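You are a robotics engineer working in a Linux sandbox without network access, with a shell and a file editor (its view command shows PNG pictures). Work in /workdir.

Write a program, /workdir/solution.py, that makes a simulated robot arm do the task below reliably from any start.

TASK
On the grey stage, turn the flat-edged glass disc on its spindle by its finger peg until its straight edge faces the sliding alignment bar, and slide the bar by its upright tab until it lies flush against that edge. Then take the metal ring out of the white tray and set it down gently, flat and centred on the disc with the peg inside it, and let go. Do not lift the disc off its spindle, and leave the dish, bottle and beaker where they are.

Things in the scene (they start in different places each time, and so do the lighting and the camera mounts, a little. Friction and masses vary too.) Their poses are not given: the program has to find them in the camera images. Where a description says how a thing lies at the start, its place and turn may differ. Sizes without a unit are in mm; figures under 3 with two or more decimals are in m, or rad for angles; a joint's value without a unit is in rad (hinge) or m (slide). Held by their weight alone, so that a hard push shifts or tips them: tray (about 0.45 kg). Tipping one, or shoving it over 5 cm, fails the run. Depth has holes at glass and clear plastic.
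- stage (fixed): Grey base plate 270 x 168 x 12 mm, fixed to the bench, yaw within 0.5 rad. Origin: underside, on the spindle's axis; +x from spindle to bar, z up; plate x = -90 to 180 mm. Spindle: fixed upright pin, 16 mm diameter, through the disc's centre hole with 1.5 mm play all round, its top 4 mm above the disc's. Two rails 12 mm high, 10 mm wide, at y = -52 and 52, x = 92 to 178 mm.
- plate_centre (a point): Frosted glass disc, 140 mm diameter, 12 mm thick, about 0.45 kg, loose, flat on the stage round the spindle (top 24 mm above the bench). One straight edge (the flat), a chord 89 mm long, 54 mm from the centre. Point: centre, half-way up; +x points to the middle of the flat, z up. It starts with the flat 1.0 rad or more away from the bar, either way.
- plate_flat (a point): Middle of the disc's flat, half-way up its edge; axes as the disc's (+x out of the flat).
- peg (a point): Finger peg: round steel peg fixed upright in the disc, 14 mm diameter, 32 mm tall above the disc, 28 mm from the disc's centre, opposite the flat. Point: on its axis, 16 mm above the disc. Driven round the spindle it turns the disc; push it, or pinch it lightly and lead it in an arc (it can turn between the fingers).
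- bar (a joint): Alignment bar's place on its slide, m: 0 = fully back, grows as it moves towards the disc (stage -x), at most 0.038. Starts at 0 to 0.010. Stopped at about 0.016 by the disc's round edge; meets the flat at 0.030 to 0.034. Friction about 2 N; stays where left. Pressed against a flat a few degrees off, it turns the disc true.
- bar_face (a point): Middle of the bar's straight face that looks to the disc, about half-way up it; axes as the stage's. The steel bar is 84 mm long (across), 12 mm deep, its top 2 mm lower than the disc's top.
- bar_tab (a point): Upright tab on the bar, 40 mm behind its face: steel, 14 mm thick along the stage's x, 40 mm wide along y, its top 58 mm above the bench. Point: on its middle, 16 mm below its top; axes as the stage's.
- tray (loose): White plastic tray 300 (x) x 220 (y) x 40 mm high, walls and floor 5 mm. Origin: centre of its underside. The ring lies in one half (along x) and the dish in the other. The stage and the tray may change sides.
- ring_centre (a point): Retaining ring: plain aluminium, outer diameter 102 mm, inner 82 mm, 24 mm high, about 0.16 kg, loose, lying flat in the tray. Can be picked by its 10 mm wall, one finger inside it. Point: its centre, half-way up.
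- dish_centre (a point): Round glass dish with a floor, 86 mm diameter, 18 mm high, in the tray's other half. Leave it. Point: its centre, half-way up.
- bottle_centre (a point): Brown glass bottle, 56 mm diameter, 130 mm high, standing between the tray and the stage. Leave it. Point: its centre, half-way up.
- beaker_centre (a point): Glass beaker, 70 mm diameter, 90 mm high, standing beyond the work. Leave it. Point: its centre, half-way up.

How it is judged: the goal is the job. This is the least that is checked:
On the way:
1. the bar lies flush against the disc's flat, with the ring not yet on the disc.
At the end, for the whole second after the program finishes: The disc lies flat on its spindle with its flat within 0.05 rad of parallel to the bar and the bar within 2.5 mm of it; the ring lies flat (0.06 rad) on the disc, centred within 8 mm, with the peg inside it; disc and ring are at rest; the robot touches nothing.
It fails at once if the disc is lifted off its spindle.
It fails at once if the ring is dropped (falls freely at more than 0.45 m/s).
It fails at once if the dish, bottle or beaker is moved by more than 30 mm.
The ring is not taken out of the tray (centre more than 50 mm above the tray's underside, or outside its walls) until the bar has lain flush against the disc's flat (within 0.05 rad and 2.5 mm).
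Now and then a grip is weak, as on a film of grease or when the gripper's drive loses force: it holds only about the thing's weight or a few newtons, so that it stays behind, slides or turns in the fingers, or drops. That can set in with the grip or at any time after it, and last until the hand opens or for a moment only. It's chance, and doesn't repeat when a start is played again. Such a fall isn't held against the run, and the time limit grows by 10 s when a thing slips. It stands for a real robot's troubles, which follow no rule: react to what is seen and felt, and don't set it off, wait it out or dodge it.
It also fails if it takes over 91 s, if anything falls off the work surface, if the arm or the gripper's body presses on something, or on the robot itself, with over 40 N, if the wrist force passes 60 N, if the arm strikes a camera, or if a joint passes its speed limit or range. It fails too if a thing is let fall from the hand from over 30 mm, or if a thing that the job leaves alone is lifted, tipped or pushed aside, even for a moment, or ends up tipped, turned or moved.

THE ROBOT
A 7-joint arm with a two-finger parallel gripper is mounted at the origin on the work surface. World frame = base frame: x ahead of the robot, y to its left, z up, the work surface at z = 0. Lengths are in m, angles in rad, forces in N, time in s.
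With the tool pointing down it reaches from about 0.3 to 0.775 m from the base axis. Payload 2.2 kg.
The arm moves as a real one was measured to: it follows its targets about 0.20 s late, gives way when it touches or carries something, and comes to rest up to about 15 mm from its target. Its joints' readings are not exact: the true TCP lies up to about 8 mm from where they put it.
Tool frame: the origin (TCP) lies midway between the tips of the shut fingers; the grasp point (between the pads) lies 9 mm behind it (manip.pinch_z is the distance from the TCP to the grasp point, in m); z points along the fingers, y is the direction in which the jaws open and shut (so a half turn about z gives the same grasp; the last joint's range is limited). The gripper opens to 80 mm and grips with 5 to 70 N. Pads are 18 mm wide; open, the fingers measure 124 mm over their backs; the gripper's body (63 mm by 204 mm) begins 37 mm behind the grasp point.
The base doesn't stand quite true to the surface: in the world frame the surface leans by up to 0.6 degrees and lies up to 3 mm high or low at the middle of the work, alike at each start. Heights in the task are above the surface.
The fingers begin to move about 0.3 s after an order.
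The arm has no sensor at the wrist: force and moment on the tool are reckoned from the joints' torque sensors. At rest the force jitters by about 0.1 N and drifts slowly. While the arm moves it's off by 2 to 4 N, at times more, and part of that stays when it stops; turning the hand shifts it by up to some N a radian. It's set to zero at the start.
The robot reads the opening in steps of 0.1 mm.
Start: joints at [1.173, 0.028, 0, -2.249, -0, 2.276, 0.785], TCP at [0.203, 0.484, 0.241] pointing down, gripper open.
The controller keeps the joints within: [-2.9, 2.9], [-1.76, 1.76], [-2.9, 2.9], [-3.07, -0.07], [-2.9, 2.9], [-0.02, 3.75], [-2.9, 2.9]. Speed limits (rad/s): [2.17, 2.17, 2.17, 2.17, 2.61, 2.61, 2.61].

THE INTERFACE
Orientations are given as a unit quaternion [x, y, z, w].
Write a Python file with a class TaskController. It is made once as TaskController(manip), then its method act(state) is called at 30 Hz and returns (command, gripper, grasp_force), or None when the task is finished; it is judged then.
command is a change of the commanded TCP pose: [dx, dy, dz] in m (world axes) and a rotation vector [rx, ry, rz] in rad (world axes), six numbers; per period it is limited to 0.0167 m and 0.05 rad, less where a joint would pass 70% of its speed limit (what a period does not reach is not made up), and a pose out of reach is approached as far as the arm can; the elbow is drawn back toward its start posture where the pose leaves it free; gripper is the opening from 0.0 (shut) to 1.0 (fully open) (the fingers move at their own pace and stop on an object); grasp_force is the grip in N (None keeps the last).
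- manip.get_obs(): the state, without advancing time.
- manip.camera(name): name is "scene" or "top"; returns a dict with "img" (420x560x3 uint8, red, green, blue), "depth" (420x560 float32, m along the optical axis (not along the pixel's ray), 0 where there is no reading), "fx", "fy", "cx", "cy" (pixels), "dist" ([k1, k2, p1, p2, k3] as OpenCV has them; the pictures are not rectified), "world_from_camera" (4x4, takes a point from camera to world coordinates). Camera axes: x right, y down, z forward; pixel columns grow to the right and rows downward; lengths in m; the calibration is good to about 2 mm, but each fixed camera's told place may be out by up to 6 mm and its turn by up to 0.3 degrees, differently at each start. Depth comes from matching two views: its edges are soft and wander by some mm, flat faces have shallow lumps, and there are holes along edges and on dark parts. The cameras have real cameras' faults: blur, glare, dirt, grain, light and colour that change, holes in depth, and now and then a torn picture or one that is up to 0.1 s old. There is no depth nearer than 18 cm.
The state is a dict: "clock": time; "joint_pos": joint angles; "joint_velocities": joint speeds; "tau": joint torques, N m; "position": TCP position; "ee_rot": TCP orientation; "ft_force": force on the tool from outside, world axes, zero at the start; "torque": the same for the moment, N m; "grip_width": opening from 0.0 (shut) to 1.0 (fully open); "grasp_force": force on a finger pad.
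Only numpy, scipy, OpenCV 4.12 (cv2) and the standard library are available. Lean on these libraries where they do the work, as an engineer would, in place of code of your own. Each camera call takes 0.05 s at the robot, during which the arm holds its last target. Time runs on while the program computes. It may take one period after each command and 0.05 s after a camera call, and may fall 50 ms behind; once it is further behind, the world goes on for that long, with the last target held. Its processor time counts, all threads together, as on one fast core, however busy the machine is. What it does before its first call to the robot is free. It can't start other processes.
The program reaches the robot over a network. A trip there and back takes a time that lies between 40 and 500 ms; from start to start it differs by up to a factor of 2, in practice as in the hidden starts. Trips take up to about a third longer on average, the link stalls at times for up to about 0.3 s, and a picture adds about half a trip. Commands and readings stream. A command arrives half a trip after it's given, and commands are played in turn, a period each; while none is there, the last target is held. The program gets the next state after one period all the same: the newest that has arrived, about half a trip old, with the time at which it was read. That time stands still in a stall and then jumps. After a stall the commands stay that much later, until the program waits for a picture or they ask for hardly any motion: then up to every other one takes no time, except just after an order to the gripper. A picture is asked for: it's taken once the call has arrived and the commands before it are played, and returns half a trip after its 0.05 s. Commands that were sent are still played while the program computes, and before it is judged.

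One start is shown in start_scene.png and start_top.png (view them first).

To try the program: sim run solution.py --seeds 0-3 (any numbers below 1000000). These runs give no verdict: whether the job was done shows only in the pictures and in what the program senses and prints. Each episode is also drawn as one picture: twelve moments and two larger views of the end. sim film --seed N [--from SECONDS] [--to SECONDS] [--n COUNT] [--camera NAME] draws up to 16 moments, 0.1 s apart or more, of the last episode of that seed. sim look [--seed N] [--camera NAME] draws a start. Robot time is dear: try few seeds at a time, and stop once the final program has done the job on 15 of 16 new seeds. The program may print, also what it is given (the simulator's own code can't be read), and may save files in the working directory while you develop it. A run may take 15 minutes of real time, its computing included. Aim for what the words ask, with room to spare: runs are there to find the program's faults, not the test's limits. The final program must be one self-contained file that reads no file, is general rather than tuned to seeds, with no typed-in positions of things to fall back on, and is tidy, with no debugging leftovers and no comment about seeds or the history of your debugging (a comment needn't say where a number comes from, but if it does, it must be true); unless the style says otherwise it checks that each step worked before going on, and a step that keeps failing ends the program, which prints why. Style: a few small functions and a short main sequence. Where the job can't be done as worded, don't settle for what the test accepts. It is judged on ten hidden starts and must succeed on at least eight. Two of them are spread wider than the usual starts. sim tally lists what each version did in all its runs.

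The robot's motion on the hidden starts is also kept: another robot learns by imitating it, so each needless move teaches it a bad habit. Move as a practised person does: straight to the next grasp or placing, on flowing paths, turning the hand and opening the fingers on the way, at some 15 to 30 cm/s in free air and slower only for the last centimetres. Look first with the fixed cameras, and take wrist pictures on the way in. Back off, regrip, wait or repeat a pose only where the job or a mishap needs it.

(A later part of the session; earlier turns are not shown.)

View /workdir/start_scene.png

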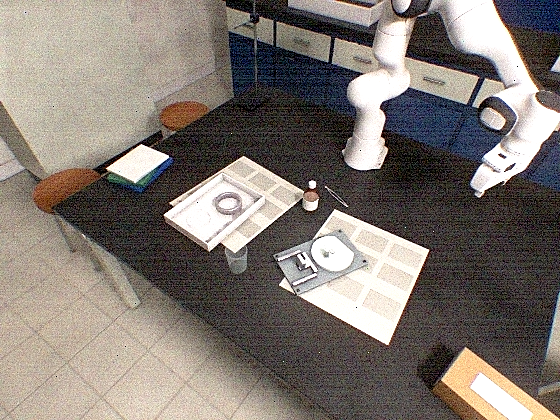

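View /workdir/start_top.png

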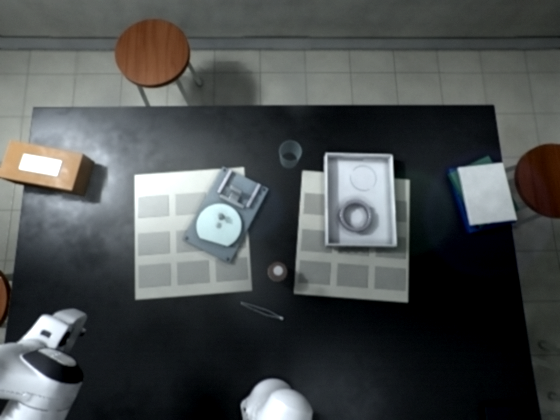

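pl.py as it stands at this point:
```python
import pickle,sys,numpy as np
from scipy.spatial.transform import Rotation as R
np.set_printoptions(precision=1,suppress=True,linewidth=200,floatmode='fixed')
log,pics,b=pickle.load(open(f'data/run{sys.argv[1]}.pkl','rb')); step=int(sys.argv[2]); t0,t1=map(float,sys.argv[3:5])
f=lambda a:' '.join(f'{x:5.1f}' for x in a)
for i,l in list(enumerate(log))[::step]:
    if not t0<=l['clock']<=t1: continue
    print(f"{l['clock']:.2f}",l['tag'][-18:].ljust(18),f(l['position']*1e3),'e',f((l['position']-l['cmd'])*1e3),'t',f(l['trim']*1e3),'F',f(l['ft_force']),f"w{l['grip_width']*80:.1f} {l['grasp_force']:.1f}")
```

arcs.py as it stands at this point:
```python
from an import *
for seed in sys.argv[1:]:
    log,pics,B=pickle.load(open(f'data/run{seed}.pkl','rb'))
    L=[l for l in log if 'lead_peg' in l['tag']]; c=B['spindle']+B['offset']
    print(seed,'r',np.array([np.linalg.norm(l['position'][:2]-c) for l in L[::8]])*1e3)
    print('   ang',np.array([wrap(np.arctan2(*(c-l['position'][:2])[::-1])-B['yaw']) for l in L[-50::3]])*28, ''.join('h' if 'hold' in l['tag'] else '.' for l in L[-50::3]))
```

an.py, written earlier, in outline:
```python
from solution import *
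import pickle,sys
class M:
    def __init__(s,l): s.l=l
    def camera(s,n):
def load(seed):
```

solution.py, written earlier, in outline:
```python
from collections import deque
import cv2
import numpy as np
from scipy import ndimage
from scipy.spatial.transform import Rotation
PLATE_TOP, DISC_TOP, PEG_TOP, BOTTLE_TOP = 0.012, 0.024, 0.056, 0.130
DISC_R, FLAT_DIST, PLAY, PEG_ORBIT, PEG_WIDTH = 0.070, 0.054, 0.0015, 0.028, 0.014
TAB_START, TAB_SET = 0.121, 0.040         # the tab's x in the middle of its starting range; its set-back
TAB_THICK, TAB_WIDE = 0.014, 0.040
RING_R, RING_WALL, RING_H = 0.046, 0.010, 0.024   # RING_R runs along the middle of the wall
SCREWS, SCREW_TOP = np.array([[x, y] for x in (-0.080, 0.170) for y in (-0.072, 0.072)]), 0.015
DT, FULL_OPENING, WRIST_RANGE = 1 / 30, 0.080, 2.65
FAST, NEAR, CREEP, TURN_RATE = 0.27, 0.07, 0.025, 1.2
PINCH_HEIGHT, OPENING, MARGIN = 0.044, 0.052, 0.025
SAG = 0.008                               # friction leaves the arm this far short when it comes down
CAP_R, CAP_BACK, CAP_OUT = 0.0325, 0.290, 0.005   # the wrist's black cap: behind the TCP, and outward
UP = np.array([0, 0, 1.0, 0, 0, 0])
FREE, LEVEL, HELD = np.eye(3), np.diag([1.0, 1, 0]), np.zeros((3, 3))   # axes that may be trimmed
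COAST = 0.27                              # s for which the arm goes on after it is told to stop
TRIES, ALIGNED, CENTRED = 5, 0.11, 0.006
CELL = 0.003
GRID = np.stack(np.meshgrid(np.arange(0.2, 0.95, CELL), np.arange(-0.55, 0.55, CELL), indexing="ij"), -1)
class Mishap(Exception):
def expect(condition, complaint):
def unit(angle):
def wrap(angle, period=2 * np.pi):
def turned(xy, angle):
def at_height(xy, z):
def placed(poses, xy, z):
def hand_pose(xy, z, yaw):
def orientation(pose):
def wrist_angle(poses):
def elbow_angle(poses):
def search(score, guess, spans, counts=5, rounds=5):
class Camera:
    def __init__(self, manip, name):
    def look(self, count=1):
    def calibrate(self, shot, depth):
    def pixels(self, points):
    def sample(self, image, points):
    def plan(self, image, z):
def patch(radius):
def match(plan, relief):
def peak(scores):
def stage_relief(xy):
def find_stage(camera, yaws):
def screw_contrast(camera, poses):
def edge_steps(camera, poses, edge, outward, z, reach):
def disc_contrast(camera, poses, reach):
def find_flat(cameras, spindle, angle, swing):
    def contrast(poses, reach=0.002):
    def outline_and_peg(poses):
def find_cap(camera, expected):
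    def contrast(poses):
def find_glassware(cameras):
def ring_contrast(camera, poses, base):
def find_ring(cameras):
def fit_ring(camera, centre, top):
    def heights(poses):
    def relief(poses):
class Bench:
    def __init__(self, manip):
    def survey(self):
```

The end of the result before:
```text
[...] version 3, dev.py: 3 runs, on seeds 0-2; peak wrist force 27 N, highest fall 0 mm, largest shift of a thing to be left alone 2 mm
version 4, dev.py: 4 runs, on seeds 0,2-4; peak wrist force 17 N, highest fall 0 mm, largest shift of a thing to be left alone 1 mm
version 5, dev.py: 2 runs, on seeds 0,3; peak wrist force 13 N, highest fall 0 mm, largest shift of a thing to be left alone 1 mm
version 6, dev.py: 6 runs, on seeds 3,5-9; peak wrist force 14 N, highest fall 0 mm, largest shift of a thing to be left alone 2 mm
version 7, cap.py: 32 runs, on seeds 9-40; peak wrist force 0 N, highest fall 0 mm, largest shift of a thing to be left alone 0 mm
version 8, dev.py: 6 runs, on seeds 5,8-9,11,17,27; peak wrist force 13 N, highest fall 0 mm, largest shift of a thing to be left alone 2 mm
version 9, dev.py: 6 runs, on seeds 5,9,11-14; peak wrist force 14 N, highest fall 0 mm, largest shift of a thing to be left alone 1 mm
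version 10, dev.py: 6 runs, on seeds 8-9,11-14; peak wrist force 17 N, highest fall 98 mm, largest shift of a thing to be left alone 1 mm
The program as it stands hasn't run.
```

```bash
cd /workdir && python3 pl.py 9 2 3.5 8.5; python3 arcs.py 9 11 12 13 14 8 5; python3 - <<'E'
import pickle,numpy as np
from solution import *
for s in (9,11,12,13,14,8,5):
    log,pics,B=pickle.load(open(f'data/run{s}.pkl','rb'))
    L=[l for l in log if 'lead_peg' in l['tag']]; c=B['spindle']+B['offset']
    print(s,c)
    for l in L[::6][:16]:
        sp=l['position'][:2]-c; a=np.arctan2(sp[1],sp[0]); j=Rotation.from_quat(l['ee_rot']).apply([0,1,0]); jy=np.arctan2(j[1],j[0])
        print('  %.2f r %.1f ang %.2f skew %.2f w %.1f gf %.1f Frad %.1f Ftan %.1f z %.1f'%(l['clock'],np.linalg.norm(sp)*1e3,a,wrap(jy-a-np.pi/2,np.pi),l['grip_width']*80,l['grasp_force'],l['ft_force'][:2]@unit(a),l['ft_force'][:2]@unit(a+np.pi/2),l['position'][2]*1e3))
E
```

```text
3.50 rn_disc/reach_down 424.0 120.0  59.1 e   0.1   2.2  15.0 t  -0.6   0.8  -1.0 F   0.7   1.0  -2.5 w52.0 0.0
3.57 rn_disc/reach_down 423.6 121.1  54.1 e  -0.3   3.3  10.1 t  -0.4   0.1  -1.2 F   1.0   1.4  -2.3 w52.0 0.0
3.64 rn_disc/reach_down 423.5 121.7  49.7 e  -0.4   3.8   5.7 t  -0.4  -0.4  -1.3 F   1.0   2.1  -1.7 w52.0 0.0
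3.70 n_disc/settle/hold 423.7 121.5  47.2 e  -0.2   3.7   3.2 t  -0.4  -0.6  -1.3 F   0.4   1.4  -1.7 w52.0 0.0
3.77 n_disc/settle/hold 424.2 121.0  45.3 e   0.2   3.2   1.3 t  -0.5  -0.7  -1.3 F   0.5   1.1  -1.8 w52.0 0.0
3.84 n_disc/settle/hold 424.8 120.1  44.2 e   0.9   2.3   0.2 t  -0.8  -0.7  -1.3 F   0.8   1.0  -2.4 w52.0 0.0
3.91 n_disc/settle/hold 425.3 119.4  43.9 e   1.4   1.6  -0.1 t  -1.1  -0.8  -1.3 F   0.9   0.6  -2.3 w52.0 0.0
3.97 n_disc/settle/hold 425.6 118.9  43.9 e   1.7   1.1  -0.1 t  -1.3  -0.8  -1.3 F   0.8   1.0  -2.1 w52.0 0.0
4.03 n_disc/settle/hold 425.9 118.6  43.9 e   2.0   0.8  -0.1 t  -1.6  -0.9  -1.3 F   0.9   1.9  -2.2 w52.0 0.0
4.11 urn_disc/shut/hold 426.0 118.5  43.8 e   2.1   0.7  -0.2 t  -1.7  -0.9  -1.3 F   1.1   2.0  -2.6 w52.0 0.0
4.37 /confirm_grip/hold 425.8 119.3  43.6 e   1.9   1.5  -0.4 t  -1.7  -0.9  -1.3 F   0.7   2.0  -2.2 w52.0 0.0
4.42 /confirm_grip/hold 425.8 119.3  43.5 e   1.9   1.5  -0.5 t  -1.7  -0.9  -1.3 F   0.6   2.0  -2.1 w52.0 0.0
4.48 /confirm_grip/hold 425.8 119.3  43.5 e   1.9   1.5  -0.5 t  -1.7  -0.9  -1.3 F   0.5   2.0  -2.2 w52.0 0.0
4.57 /confirm_grip/hold 425.8 119.4  43.5 e   1.9   1.6  -0.5 t  -1.7  -0.9  -1.3 F   0.6   1.8  -1.9 w52.0 0.0
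4.63 /confirm_grip/hold 425.8 119.6  43.4 e   1.9   1.8  -0.6 t  -1.7  -0.9  -1.3 F   0.6   1.6  -1.9 w52.0 0.0
4.69 /confirm_grip/hold 425.7 119.6  43.4 e   1.8   1.8  -0.6 t  -1.7  -0.9  -1.3 F   0.6   1.5  -1.9 w51.3 0.0
4.76 /confirm_grip/hold 425.8 119.6  43.4 e   1.9   1.8  -0.6 t  -1.7  -0.9  -1.3 F   0.7   1.4  -1.7 w46.5 0.0
4.83 /confirm_grip/hold 425.8 119.5  43.3 e   1.9   1.7  -0.7 t  -1.7  -0.9  -1.3 F   0.6   1.7  -1.9 w40.5 0.0
4.90 /confirm_grip/hold 425.8 119.3  43.3 e   1.9   1.5  -0.7 t  -1.7  -0.9  -1.3 F   0.7   1.9  -1.6 w33.1 0.0
4.95 /confirm_grip/hold 425.9 119.2  43.2 e   2.0   1.4  -0.8 t  -1.7  -0.9  -1.3 F   0.6   1.7  -1.5 w28.2 0.0
5.02 /confirm_grip/hold 425.9 119.1  43.2 e   2.0   1.3  -0.8 t  -1.7  -0.9  -1.3 F   0.4   1.8  -1.3 w21.6 0.0
5.09 /confirm_grip/hold 425.9 118.9  43.1 e   2.0   1.1  -0.9 t  -1.7  -0.9  -1.3 F   0.6   1.9  -1.9 w14.2 2.1
5.17 /confirm_grip/hold 426.1 118.9  43.1 e   2.2   1.1  -0.9 t  -1.7  -0.9  -1.3 F  -0.9   1.8   0.6 w13.6 13.9
5.23 turn_disc/lead_peg 426.2 118.9  43.1 e   2.3   1.1  -0.9 t  -2.0  -1.1  -1.3 F  -0.9   1.8   1.4 w13.6 13.9
5.28 turn_disc/lead_peg 426.2 118.9  43.1 e   2.5   1.0  -0.9 t  -2.2  -1.2  -1.3 F  -0.5   1.8  -0.7 w13.6 14.0
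5.37 turn_disc/lead_peg 426.3 118.9  43.1 e   3.5   0.5  -0.9 t  -2.5  -1.3  -1.3 F  -0.3   1.8  -0.4 w13.6 14.0
5.43 turn_disc/lead_peg 426.4 118.8  43.0 e   5.5  -0.5  -1.0 t  -2.7  -1.4  -1.3 F  -0.4   1.8  -0.2 w13.6 14.0
5.50 turn_disc/lead_peg 426.5 118.8  43.0 e   7.9  -1.9  -1.0 t  -2.9  -1.4  -1.3 F  -0.4   1.6  -0.3 w13.6 14.0
5.56 turn_disc/lead_peg 426.5 118.8  43.0 e  10.0  -3.2  -1.0 t  -3.1  -1.5  -1.3 F  -0.4   1.2  -0.4 w13.6 14.0
5.62 turn_disc/lead_peg 426.5 118.9  43.0 e  11.8  -4.6  -1.0 t  -3.3  -1.6  -1.3 F  -0.3   0.9  -0.5 w13.6 14.0
5.70 turn_disc/lead_peg 426.4 119.1  43.0 e  13.4  -5.9  -1.0 t  -3.4  -1.7  -1.3 F   0.8   1.0  -1.4 w13.6 14.0
5.76 turn_disc/lead_peg 426.2 119.4  42.9 e  14.8  -7.3  -1.1 t  -3.6  -1.8  -1.3 F   2.2   0.8  -0.9 w13.6 14.0
5.83 turn_disc/lead_peg 425.6 120.3  42.7 e  15.6  -8.2  -1.3 t  -3.7  -2.1  -1.3 F   0.6  -0.5  -1.0 w13.6 14.0
5.90 turn_disc/lead_peg 424.4 121.6  42.3 e  15.7  -8.8  -1.7 t  -3.8  -2.4  -1.3 F   1.1  -1.6  -2.4 w13.6 14.0
5.96 turn_disc/lead_peg 423.3 122.7  41.9 e  15.6  -9.8  -2.1 t  -4.0  -2.7  -1.3 F   0.4  -0.3  -2.0 w13.6 14.0
6.02 turn_disc/lead_peg 422.0 123.8  41.6 e  15.4 -10.8  -2.4 t  -4.2  -3.0  -1.3 F   1.5   0.1  -0.8 w13.6 14.0
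6.09 turn_disc/lead_peg 420.4 125.5  41.3 e  14.6 -11.3  -2.7 t  -4.5  -3.4  -1.3 F   1.2  -0.9  -0.1 w13.5 14.0
6.17 turn_disc/lead_peg 418.7 127.4  40.9 e  13.5 -11.6  -3.1 t  -4.8  -3.7  -1.3 F   0.7  -1.8  -0.9 w13.5 14.0
6.23 turn_disc/lead_peg 417.2 129.2  40.7 e  12.4 -12.0  -3.3 t  -5.2  -4.0  -1.3 F   2.1  -2.5  -1.7 w13.5 14.0
6.29 disc/lead_peg/hold 415.9 131.0  40.5 e   7.4   2.1  -3.5 t  -6.6   0.2  -1.3 F   0.6  -3.3  -1.7 w13.5 14.0
6.37 disc/lead_peg/hold 414.3 133.3  40.4 e   5.8   4.4  -3.6 t  -6.6   0.2  -1.3 F   0.8  -3.3  -3.3 w13.5 14.0
6.42 disc/lead_peg/hold 414.1 135.7  40.8 e   5.6   6.8  -3.2 t  -6.6   0.2  -1.3 F   6.9   1.8  -3.6 w11.8 14.7
6.49 disc/lead_peg/hold 416.7 140.2  42.8 e   8.2  11.3  -1.2 t  -6.6   0.2  -1.3 F   2.3   0.0  -1.5 w3.4 0.2
6.57 disc/lead_peg/hold 415.5 140.7  42.4 e   7.0  11.8  -1.6 t  -6.6   0.2  -1.3 F   3.2   1.8  -2.6 w0.7 2.5
6.63 disc/lead_peg/hold 415.7 140.4  42.5 e   7.2  11.5  -1.5 t  -6.6   0.2  -1.3 F   4.3   2.7  -2.1 w0.4 3.0
6.69 turn_disc/lead_peg 416.0 140.1  42.6 e   0.0   0.0   0.0 t   0.0   0.0   0.0 F   4.3   2.2  -2.3 w0.4 2.8
6.76 turn_disc/lead_peg 416.2 140.1  42.6 e   0.0  -0.1   0.0 t   0.0   0.0   0.0 F   4.0   2.3  -2.5 w0.4 2.8
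6.83 turn_disc/lead_peg 416.3 139.9  42.7 e  -1.5  -0.8   0.1 t   0.0   0.0   0.0 F   3.8   2.4  -2.1 w0.4 2.9
6.90 turn_disc/lead_peg 416.9 140.0  42.9 e  -4.8  -1.8   0.3 t   0.0   0.0   0.0 F   0.8  -0.8  -2.0 w0.4 0.7
6.97 turn_disc/lead_peg 416.9 140.1  43.0 e  -9.2  -3.1   0.4 t   0.0   0.0   0.0 F   0.2  -1.6  -1.9 w0.4 0.4
7.03 turn_disc/lead_peg 416.9 140.3  42.9 e -13.6  -4.3   0.3 t   0.0   0.0   0.0 F  -0.4  -1.8  -2.2 w0.4 0.3
7.09 turn_disc/lead_peg 416.9 140.5  43.0 e -17.0  -5.1   0.4 t   0.0   0.0   0.0 F  -0.8  -2.2  -2.1 w0.4 0.0
7.16 turn_disc/lead_peg 418.0 140.9  43.3 e -17.1  -5.0   0.7 t   0.0   0.0   0.0 F  -1.2  -2.7  -2.5 w0.4 0.0
7.22 turn_disc/lead_peg 420.3 141.7  43.9 e -14.8  -4.3   1.3 t   0.0   0.0   0.0 F  -1.3  -2.5  -3.0 w0.4 0.0
7.30 stand_aside        424.1 142.8  44.6 e   2.2   0.6   0.4 t   0.0   0.0   0.0 F  -1.2  -1.5  -2.9 w0.4 0.0
7.37 stand_aside        427.5 143.7  45.1 e   5.6   1.5   0.7 t   0.0   0.0   0.0 F  -1.0  -2.8  -2.3 w0.4 0.0
7.42 stand_aside        429.5 144.2  45.2 e   7.6   2.0  -0.1 t   0.0   0.0   0.0 F  -0.8  -1.8  -2.4 w0.4 0.0
7.49 stand_aside        429.3 143.8  44.6 e   7.4   1.6  -3.3 t   0.0   0.0   0.0 F  -1.3  -2.1  -2.0 w0.4 0.0
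7.56 stand_aside        427.5 143.2  43.6 e   5.6   1.0  -9.3 t   0.0   0.0   0.0 F  -0.6  -1.7  -2.0 w0.4 0.0
7.63 stand_aside        425.8 142.8  42.7 e   3.9   0.6 -17.6 t   0.0   0.0   0.0 F  -0.7  -1.7  -1.8 w0.4 0.0
7.69 stand_aside        425.2 142.7  42.4 e   3.3   0.5 -27.0 t   0.0   0.0   0.0 F  -0.4  -1.7  -1.7 w0.4 0.0
7.76 stand_aside        425.3 142.7  42.6 e   3.4   0.5 -36.7 t   0.0   0.0   0.0 F   0.1  -1.5  -2.0 w0.4 0.0
7.83 stand_aside        425.6 142.8  44.0 e   3.7   0.7 -45.3 t   0.0   0.0   0.0 F  -0.5  -1.9  -3.1 w0.4 0.0
7.89 stand_aside        425.9 143.6  47.3 e   4.0   1.4 -51.9 t   0.0   0.0   0.0 F  -1.1  -1.8  -4.1 w0.4 0.0
7.96 stand_aside        426.5 144.8  53.2 e   4.6   2.6 -56.1 t   0.0   0.0   0.0 F  -0.6  -1.2  -3.6 w0.4 0.0
8.03 stand_aside        427.5 146.0  61.2 e   5.6   3.8 -58.0 t   0.0   0.0   0.0 F  -1.2  -2.8  -4.2 w0.4 0.0
8.10 stand_aside        428.8 147.1  72.3 e   6.9   4.9 -56.9 t   0.0   0.0   0.0 F  -1.3  -3.3  -3.8 w0.4 0.0
8.16 stand_aside        429.7 147.7  81.7 e   7.9   5.5 -57.5 t   0.0   0.0   0.0 F  -2.1  -1.4  -2.1 w0.4 0.0
8.23 stand_aside        430.6 148.1  94.3 e   9.1   5.4 -54.6 t   0.0   0.0   0.0 F  -2.3  -0.8  -2.9 w0.4 0.0
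8.29 stand_aside        430.9 148.3 104.0 e  10.9   3.2 -53.8 t   0.0   0.0   0.0 F  -1.6  -1.7  -3.2 w0.4 0.0
8.36 stand_aside        431.0 148.2 114.9 e  14.4  -2.3 -50.1 t   0.0   0.0   0.0 F  -2.9  -2.1  -2.8 w0.4 0.0
8.43 stand_aside        430.9 148.0 125.5 e  20.1 -11.6 -45.0 t   0.0   0.0   0.0 F  -2.4  -1.6  -3.4 w0.4 0.0
8.50 stand_aside        430.3 147.9 137.0 e  27.5 -23.9 -37.3 t   0.0   0.0   0.0 F  -1.9  -2.6  -2.4 w0.4 0.0
9 r [27.1 27.1 26.7 24.1 22.2 17.5 17.4 16.7 27.8 27.8 27.5 27.  26.7 26.6 26.6 26.5]
   ang [ 9.   8.2  5.5  2.3 -0.9 -0.1  1.   1.2  1.5  1.6  1.7  1.9  1.8  1.   0.5 -1.7 -1.7] ..hhhhhh.....hhhh
11 r [27.2 27.5 28.1 28.6 28.4 27.5 25.4 25.3 25.5 25.7 27.1]
   ang [-54.3 -51.2 -47.6 -44.4 -40.6 -36.6 -33.  -29.2 -25.5 -21.9 -18.1 -14.6 -10.9  -7.4  -3.8  -0.3  -0.5] .............hhhh
12 r [26.8 26.8 25.9 25.2 25.2 25.3 26.5 27. ]
   ang [39.4 39.3 39.  37.9 35.6 32.1 29.5 24.8 21.9 19.4 16.  12.6  8.6  5.3  2.4  0.2  0.2] .............hhhh
13 r [28.8 28.7 28.5 27.2 27.3 28.3 28.2 28.4]
   ang [35.7 35.6 35.4 34.3 32.5 30.1 27.2 23.4 19.6 15.6 12.8  9.7  6.4  3.9  3.9 -1.4 -1.4] .............hhhh
14 r [27.9 27.9 28.2 29.6 29.5 29.1 28.  27.5 27.1 26.8 26.8 27.  27.  27.  27. ]
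   ang [-14.5 -11.7  -8.1  -5.   -3.2  -3.2  -2.8  -2.8  -2.7  -2.7  -2.5  -2.3  -1.1   0.2   0.8   2.2   2.2] ..hhhh......hhhhh
8 r [29.7 29.8 30.6 31.2 30.2 28.5 28.5 28.6 28.8]
   ang [49.1 47.7 45.1 41.9 38.7 35.7 32.6 29.3 25.2 22.  18.2 14.8 11.5  8.2  5.2  1.7  1.9] ..............hhh
5 r [27.5 27.5 27.8 28.9 28.  27.3 27.1 26.8 26.6 26.7 27.  27.1 26.6]
   ang [44.5 41.4 38.4 35.  33.8 28.5 25.7 23.8 20.8 18.1 14.1 11.4  7.5  4.5  2.4  2.1  2.1] ............hhhhh
9 [0.4328617  0.14512192]
  5.20 r 27.1 ang -1.82 skew 0.40 w 13.6 gf 13.9 Frad -1.4 Ftan -1.5 z 43.1
  5.39 r 27.1 ang -1.81 skew 0.39 w 13.6 gf 14.0 Frad -1.7 Ftan -0.7 z 43.1
  5.59 r 27.1 ang -1.81 skew 0.39 w 13.6 gf 14.0 Frad -0.9 Ftan -0.5 z 43.0
  5.80 r 26.2 ang -1.84 skew 0.34 w 13.6 gf 14.0 Frad -0.3 Ftan 1.5 z 42.8
  6.00 r 24.1 ang -2.02 skew 0.34 w 13.6 gf 14.0 Frad 0.2 Ftan 0.6 z 41.7
  6.20 r 22.5 ang -2.30 skew 0.38 w 13.5 gf 14.0 Frad 0.3 Ftan 1.9 z 40.8
  6.40 r 21.9 ang -2.63 skew 0.49 w 12.9 gf 13.9 Frad -1.9 Ftan 3.6 z 40.4
  6.60 r 17.9 ang -2.88 skew 0.58 w 0.4 gf 2.6 Frad -4.2 Ftan -1.4 z 42.4
  6.80 r 17.4 ang -2.84 skew 0.51 w 0.4 gf 2.9 Frad -4.4 Ftan -1.1 z 42.7
  7.00 r 16.7 ang -2.84 skew 0.49 w 0.4 gf 0.5 Frad 0.8 Ftan 1.5 z 42.9
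  7.19 r 14.4 ang -2.87 skew 0.51 w 0.4 gf 0.0 Frad 1.6 Ftan 2.5 z 43.6
  15.18 r 27.8 ang -2.52 skew 1.55 w 13.6 gf 14.0 Frad 1.7 Ftan -1.5 z 43.1
  15.38 r 27.8 ang -2.52 skew 1.55 w 13.6 gf 14.0 Frad 2.2 Ftan -1.6 z 43.0
  15.58 r 27.6 ang -2.54 skew 1.57 w 13.6 gf 14.0 Frad 3.4 Ftan -0.4 z 43.0
  15.79 r 27.3 ang -2.67 skew 1.55 w 13.6 gf 14.0 Frad 2.8 Ftan 0.9 z 42.8
  15.98 r 27.2 ang -2.90 skew -1.48 w 13.6 gf 14.0 Frad 1.5 Ftan -1.1 z 42.6
11 [ 0.40223864 -0.24849741]
  8.07 r 27.2 ang 0.19 skew 0.04 w 13.5 gf 14.0 Frad -2.4 Ftan 1.6 z 40.0
  8.27 r 27.4 ang 0.18 skew 0.05 w 13.5 gf 14.0 Frad -2.4 Ftan 1.5 z 40.0
  8.47 r 27.6 ang 0.18 skew 0.06 w 13.5 gf 14.0 Frad -2.9 Ftan 1.0 z 40.0
  8.66 r 28.8 ang 0.21 skew 0.04 w 13.5 gf 14.0 Frad -6.1 Ftan -0.7 z 40.0
  8.88 r 28.6 ang 0.38 skew 0.03 w 13.5 gf 14.0 Frad -4.1 Ftan -1.1 z 40.0
  9.07 r 28.4 ang 0.60 skew 0.03 w 13.5 gf 14.0 Frad -3.2 Ftan -1.2 z 40.0
  9.27 r 28.2 ang 0.82 skew 0.05 w 13.5 gf 14.0 Frad -1.2 Ftan -1.2 z 40.0
  9.47 r 26.8 ang 1.06 skew 0.06 w 13.5 gf 14.1 Frad -0.4 Ftan 0.1 z 39.9
  9.67 r 25.4 ang 1.32 skew 0.03 w 13.5 gf 14.1 Frad 1.3 Ftan -0.9 z 39.8
  9.88 r 25.3 ang 1.60 skew 0.00 w 13.5 gf 14.1 Frad 2.0 Ftan -0.1 z 39.8
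  10.07 r 25.4 ang 1.85 skew -0.02 w 13.5 gf 14.0 Frad 2.6 Ftan -1.3 z 39.7
  10.27 r 25.5 ang 2.12 skew -0.05 w 13.5 gf 14.0 Frad 0.4 Ftan -4.2 z 39.6
  10.46 r 25.7 ang 2.36 skew -0.05 w 13.5 gf 13.9 Frad 1.4 Ftan -5.1 z 39.5
  10.67 r 26.7 ang 2.64 skew -0.10 w 13.5 gf 14.0 Frad -1.7 Ftan -5.2 z 39.5
12 [0.5801699  0.08232565]
  6.12 r 26.8 ang -2.06 skew 0.05 w 13.6 gf 13.9 Frad 0.4 Ftan -4.5 z 40.2
  6.33 r 26.8 ang -2.06 skew 0.05 w 13.6 gf 13.9 Frad 0.5 Ftan -4.5 z 40.2
  6.52 r 26.7 ang -2.06 skew 0.05 w 13.6 gf 13.9 Frad 1.4 Ftan -4.1 z 40.2
  6.72 r 25.1 ang -2.10 skew 0.01 w 13.6 gf 13.9 Frad 4.2 Ftan -2.2 z 40.2
  6.92 r 25.2 ang -2.28 skew -0.01 w 13.5 gf 13.8 Frad 2.9 Ftan -1.0 z 40.1
  7.12 r 25.2 ang -2.55 skew 0.02 w 13.5 gf 13.8 Frad 3.7 Ftan 0.9 z 40.1
  7.32 r 25.2 ang -2.74 skew 0.02 w 13.5 gf 13.9 Frad 6.0 Ftan 0.5 z 40.0
  7.52 r 25.6 ang -2.98 skew 0.04 w 13.5 gf 14.0 Frad 3.8 Ftan 3.2 z 40.1
  7.72 r 26.5 ang 3.05 skew 0.06 w 13.5 gf 14.0 Frad 2.1 Ftan 3.2 z 40.7
  7.92 r 27.1 ang 2.85 skew 0.06 w 13.5 gf 14.0 Frad -2.0 Ftan 4.1 z 41.2
13 [0.39169316 0.29338898]
  5.16 r 28.8 ang -2.11 skew 0.07 w 13.5 gf 14.0 Frad -1.6 Ftan 1.3 z 44.1
  5.35 r 28.7 ang -2.11 skew 0.07 w 13.5 gf 14.0 Frad -1.1 Ftan 0.8 z 44.1
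  5.54 r 28.7 ang -2.11 skew 0.07 w 13.5 gf 14.0 Frad -1.1 Ftan 1.0 z 44.1
  5.77 r 28.3 ang -2.13 skew 0.07 w 13.5 gf 14.0 Frad -2.3 Ftan 2.3 z 44.2
  5.96 r 27.2 ang -2.24 skew 0.04 w 13.5 gf 13.9 Frad 1.5 Ftan 0.8 z 44.2
  6.16 r 27.2 ang -2.45 skew 0.03 w 13.5 gf 14.0 Frad 3.2 Ftan 1.6 z 44.2
  6.36 r 28.0 ang -2.73 skew 0.06 w 13.5 gf 14.0 Frad -2.0 Ftan 1.7 z 44.3
  6.56 r 28.3 ang -2.97 skew 0.07 w 13.5 gf 14.1 Frad -3.6 Ftan 2.3 z 44.5
  6.76 r 28.2 ang 3.07 skew 0.07 w 13.5 gf 14.1 Frad 0.1 Ftan 0.9 z 44.6
  6.95 r 28.4 ang 2.89 skew 0.09 w 13.5 gf 14.1 Frad -1.1 Ftan 2.7 z 44.6
  7.16 r 28.3 ang 2.85 skew 0.08 w 13.5 gf 14.2 Frad -2.2 Ftan -1.5 z 44.4
14 [0.49529943 0.27681864]
  5.82 r 27.9 ang 1.04 skew -0.05 w 13.5 gf 14.0 Frad 0.2 Ftan 0.7 z 43.9
  6.03 r 27.9 ang 1.04 skew -0.05 w 13.5 gf 14.0 Frad -0.8 Ftan 1.0 z 43.9
  6.22 r 27.9 ang 1.04 skew -0.04 w 13.5 gf 14.0 Frad -1.6 Ftan 0.7 z 43.9
  6.42 r 28.6 ang 1.08 skew -0.05 w 13.5 gf 13.9 Frad -2.8 Ftan -2.5 z 43.8
  6.62 r 29.6 ang 1.19 skew 0.00 w 13.5 gf 13.9 Frad -2.4 Ftan -0.6 z 43.8
  6.82 r 29.5 ang 1.40 skew 0.00 w 13.5 gf 14.0 Frad -2.9 Ftan 0.1 z 43.8
  7.03 r 29.4 ang 1.63 skew 0.02 w 13.6 gf 14.1 Frad -2.1 Ftan 1.3 z 43.7
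  7.22 r 28.9 ang 1.85 skew 0.04 w 13.6 gf 14.1 Frad -1.9 Ftan 1.2 z 43.6
  7.42 r 28.0 ang 2.09 skew 0.04 w 13.6 gf 14.2 Frad 0.4 Ftan 1.4 z 43.5
  7.62 r 27.6 ang 2.34 skew 0.03 w 13.6 gf 14.2 Frad 1.8 Ftan 1.5 z 43.4
  7.83 r 27.1 ang 2.60 skew 0.01 w 13.6 gf 14.1 Frad 2.1 Ftan 1.0 z 43.3
  8.01 r 27.1 ang 2.81 skew 0.00 w 13.6 gf 14.1 Frad 2.3 Ftan -0.6 z 43.2
  8.22 r 26.8 ang 3.07 skew 0.01 w 13.5 gf 14.0 Frad 2.7 Ftan -1.5 z 43.1
  8.43 r 26.8 ang -3.00 skew 0.02 w 13.5 gf 13.9 Frad 5.0 Ftan -3.0 z 43.0
  8.62 r 26.9 ang -2.89 skew 0.05 w 13.5 gf 14.0 Frad 2.0 Ftan -0.5 z 43.0
  9.01 r 27.0 ang -2.88 skew 0.07 w 13.5 gf 14.0 Frad 3.4 Ftan 0.2 z 43.0
8 [ 0.47857612 -0.13548852]
  6.89 r 29.7 ang -1.08 skew 0.02 w 13.5 gf 14.0 Frad 3.0 Ftan 4.9 z 38.8
  7.09 r 29.8 ang -1.08 skew 0.02 w 13.5 gf 14.0 Frad 2.9 Ftan 4.8 z 38.8
  7.29 r 29.8 ang -1.08 skew 0.02 w 13.5 gf 14.0 Frad 2.4 Ftan 5.2 z 38.8
  7.49 r 31.2 ang -1.13 skew 0.00 w 13.5 gf 14.0 Frad 2.5 Ftan 5.4 z 38.8
  7.69 r 31.2 ang -1.32 skew 0.00 w 13.5 gf 14.1 Frad -0.4 Ftan 4.5 z 38.7
  7.88 r 30.9 ang -1.54 skew -0.00 w 13.6 gf 14.1 Frad 0.2 Ftan 4.0 z 38.7
  8.09 r 28.6 ang -1.77 skew -0.02 w 13.6 gf 14.1 Frad 2.4 Ftan 0.3 z 38.6
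  8.28 r 28.4 ang -2.03 skew 0.01 w 13.6 gf 14.1 Frad 0.5 Ftan 0.0 z 38.5
  8.49 r 28.5 ang -2.29 skew 0.02 w 13.5 gf 14.1 Frad 0.9 Ftan -2.6 z 38.5
  8.68 r 28.6 ang -2.51 skew 0.01 w 13.5 gf 14.0 Frad 2.3 Ftan -2.5 z 38.5
  8.88 r 28.6 ang -2.75 skew 0.03 w 13.5 gf 14.0 Frad 3.5 Ftan -4.9 z 38.4
5 [0.45596494 0.28208082]
  6.03 r 27.5 ang -0.46 skew -0.04 w 13.5 gf 13.9 Frad 1.2 Ftan -6.5 z 43.6
  6.23 r 27.4 ang -0.46 skew -0.04 w 13.5 gf 13.9 Frad 1.1 Ftan -6.7 z 43.6
  6.42 r 27.5 ang -0.46 skew -0.04 w 13.5 gf 13.9 Frad 0.5 Ftan -6.2 z 43.6
  6.63 r 28.0 ang -0.48 skew -0.05 w 13.5 gf 13.9 Frad -0.2 Ftan -6.9 z 43.5
  6.83 r 28.9 ang -0.68 skew -0.04 w 13.6 gf 14.0 Frad 1.4 Ftan -4.9 z 43.4
  7.03 r 28.3 ang -0.87 skew -0.06 w 13.6 gf 14.0 Frad 1.5 Ftan -4.1 z 43.3
  7.23 r 27.6 ang -1.11 skew -0.07 w 13.6 gf 14.0 Frad 3.7 Ftan -3.6 z 43.1
  7.43 r 27.3 ang -1.36 skew -0.06 w 13.6 gf 14.0 Frad 4.9 Ftan -2.0 z 43.0
  7.63 r 27.1 ang -1.60 skew -0.06 w 13.6 gf 13.9 Frad 5.1 Ftan -0.2 z 42.9
  7.83 r 26.9 ang -1.84 skew -0.06 w 13.5 gf 13.9 Frad 5.9 Ftan 1.5 z 42.8
  8.02 r 26.7 ang -2.04 skew -0.08 w 13.5 gf 13.9 Frad 5.0 Ftan 3.8 z 42.7
  8.10 r 26.6 ang -2.15 skew -0.08 w 13.5 gf 13.9 Frad 4.9 Ftan 3.6 z 42.7
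  8.43 r 26.7 ang -2.48 skew -0.06 w 13.5 gf 14.0 Frad 0.3 Ftan 6.7 z 42.7
  8.63 r 26.7 ang -2.69 skew -0.06 w 13.5 gf 14.0 Frad -0.9 Ftan 7.1 z 42.8
  8.83 r 27.3 ang -2.93 skew -0.05 w 13.5 gf 14.0 Frad -3.1 Ftan 7.2 z 43.2
  9.03 r 26.9 ang 3.12 skew -0.05 w 13.5 gf 14.1 Frad -3.4 Ftan 6.9 z 43.3
```

```bash
cd /workdir && ls data/run*.pkl && python3 - <<'E'
import pickle,numpy as np,glob
from solution import *
import matplotlib
E
python3 - <<'E'
import pickle,numpy as np,glob
from solution import *
np.set_printoptions(precision=1,suppress=True,linewidth=170)
for f in sorted(glob.glob('data/run*.pkl')):
    log,pics,B=pickle.load(open(f,'rb'))
    if 'trim' not in log[0]: continue
    I=[i for i,l in enumerate(log) if l['tag'].endswith('lead_peg')]
    if not I: continue
    I=[i for i in I if i-I[0]==I.index(i)]
    P=np.array([l['position'] for l in log])[:,:2]; C=np.array([l['cmd']+l['trim'] for l in log])[:,:2]; T=np.array([l['clock'] for l in log])
    best=None
    for d in range(4,22):
        rows=[];ys=[]
        for i in I[18:]:
            v=(P[i+2]-P[i-2])/max(T[i+2]-T[i-2],.05)
            if np.linalg.norm(v)<.02: continue
            a=np.arctan2(P[i,1],P[i,0]); v=turned(v,-a); e=turned(C[i-d]-P[i],-a)*1e3
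            s=np.tanh(v/.012)
            rows+=[[s[0],0,1,0],[0,s[1],0,1]]; ys+=list(e)
        if len(ys)<20: break
        x,res=np.linalg.lstsq(np.array(rows),np.array(ys),rcond=None)[:2]
        rms=np.std(np.array(rows)@x-ys)
        if best is None or rms<best[0]: best=(rms,d,x)
    if best: print(f,len(I),'rms %.1f d %d'%best[:2],best[2])
E
```

```text
data/run0.pkl
data/run1.pkl
data/run11.pkl
data/run12.pkl
data/run13.pkl
data/run14.pkl
data/run17.pkl
data/run2.pkl
data/run27.pkl
data/run3.pkl
data/run4.pkl
data/run5.pkl
data/run6.pkl
data/run7.pkl
data/run8.pkl
data/run9.pkl
data/run0.pkl 57 rms 0.3 d 13 [-0.1 -2.3 -7.4 -2.2]
data/run11.pkl 73 rms 0.7 d 14 [ 1.5  0.6 -7.4 -0.6]
data/run12.pkl 49 rms 0.8 d 15 [ -0.4  33.2  -7.1 -30.3]
data/run13.pkl 48 rms 0.3 d 15 [  1.6  19.1  -1.7 -16.8]
data/run14.pkl 75 rms 0.4 d 14 [7.2 0.7 0.5 1.7]
data/run17.pkl 75 rms 0.3 d 18 [ -7.8  -1.5 -13.2   0.1]
data/run2.pkl 109 rms 1.0 d 9 [ 3.9  2.6 -9.3  2.1]
data/run27.pkl 89 rms 0.3 d 21 [-11.4  -0.7 -13.8  -1.6]
data/run3.pkl 118 rms 1.1 d 21 [-10.8  -2.7 -11.6   1.5]
data/run4.pkl 99 rms 1.3 d 7 [15.6  6.8 -2.9 -1.1]
data/run5.pkl 88 rms 1.4 d 20 [-3.3 -1.9 -3.9  1. ]
data/run6.pkl 93 rms 0.3 d 17 [-0.9  1.6 -3.8 -1.8]
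data/run7.pkl 79 rms 0.3 d 15 [ 1.1  1.1 -5.4 -0.4]
data/run8.pkl 56 rms 0.5 d 17 [-3.5 -1.1 -7.9  1.1]
data/run9.pkl 33 rms 0.2 d 7 [  7.2  21.6  -7.6 -15.6]
Traceback (most recent call last):
  File "<stdin>", line 3, in <module>
ModuleNotFoundError: No module named 'matplotlib'
```

```bash
cd /workdir && cat > t10.py <<'E'
from an import *
for seed in sys.argv[1:]:
    log,pics,B,b=load(seed); S=lambda v:turned(v,-b.yaw)*1e3
    b.bar_flush=True
    for c in b.cameras: see(c,pics[-4:])
    b.measure_ring(b.cameras,*find_ring(b.cameras)); both=S(b.ring[:2]-b.seat)
    o=[]
    for c in b.cameras:
        b.measure_ring([c],b.seat,DISC_TOP+RING_H); o.append(S(b.ring[:2]-b.seat))
    P=[p for p in pics if p[0]=='move_ring' and p[1]=='scene']
    if P:
        see(b.scene,P[-1:]); b.measure_ring([b.scene],b.seat,DISC_TOP+RING_H); o.append(S(b.ring[:2]-b.seat)); o.append(S(fit_ring(b.scene,b.seat,.048)[:2]-b.seat)); o.append(round(b.ring[2],3)); o.append(b.ring_slope)
    print(seed,'yaw %.2f'%b.yaw,'both',both,'top,scene,check,depth',*o)
print(b.top.eye,b.scene.eye)
E
python3 t10.py 3 5 6 7 8 9 11 12 13 14 17 27
```

```text
3 yaw 0.09 both [0.5 2.9] top,scene,check,depth [0.3 2.8] [0.8 3.1]
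5 yaw -0.21 both [-0.4  5.2] top,scene,check,depth [1.  4.3] [-1.1  5.2]
6 yaw -0.12 both [0.5 0.2] top,scene,check,depth [1.  0.9] [ 0.2 -0.1]
7 yaw -0.27 both [-4.1  3.6] top,scene,check,depth [-3.5  3.3] [-3.4  4. ]
8 yaw 0.29 both [ 2.2 -0.1] top,scene,check,depth [ 2.4 -0. ] [-0.5 -0.5]
9 yaw 0.28 both [4.  1.9] top,scene,check,depth [4.7 1.2] [4.8 2.2]
11 yaw -0.47 both [1.4 2.1] top,scene,check,depth [2.1 4.1] [0.9 4.3]
12 yaw -0.32 both [ 4.3 -0.3] top,scene,check,depth [ 4.5 -0.3] [ 3.6 -0.2]
13 yaw -0.24 both [-1.2  3. ] top,scene,check,depth [-1.6  4.6] [-1.5  1.1]
14 yaw 0.36 both [2.8 2.3] top,scene,check,depth [4.7 2.6] [-0.2  2.2]
17 yaw -0.13 both [-1.5  0.3] top,scene,check,depth [-1.6  0.6] [-1.6 -0.2]
27 yaw -0.17 both [1.4 1.5] top,scene,check,depth [2.6 1.8] [-0.3  0.4]
[0.3 0.  1.2] [1.2 0.4 1. ]
```

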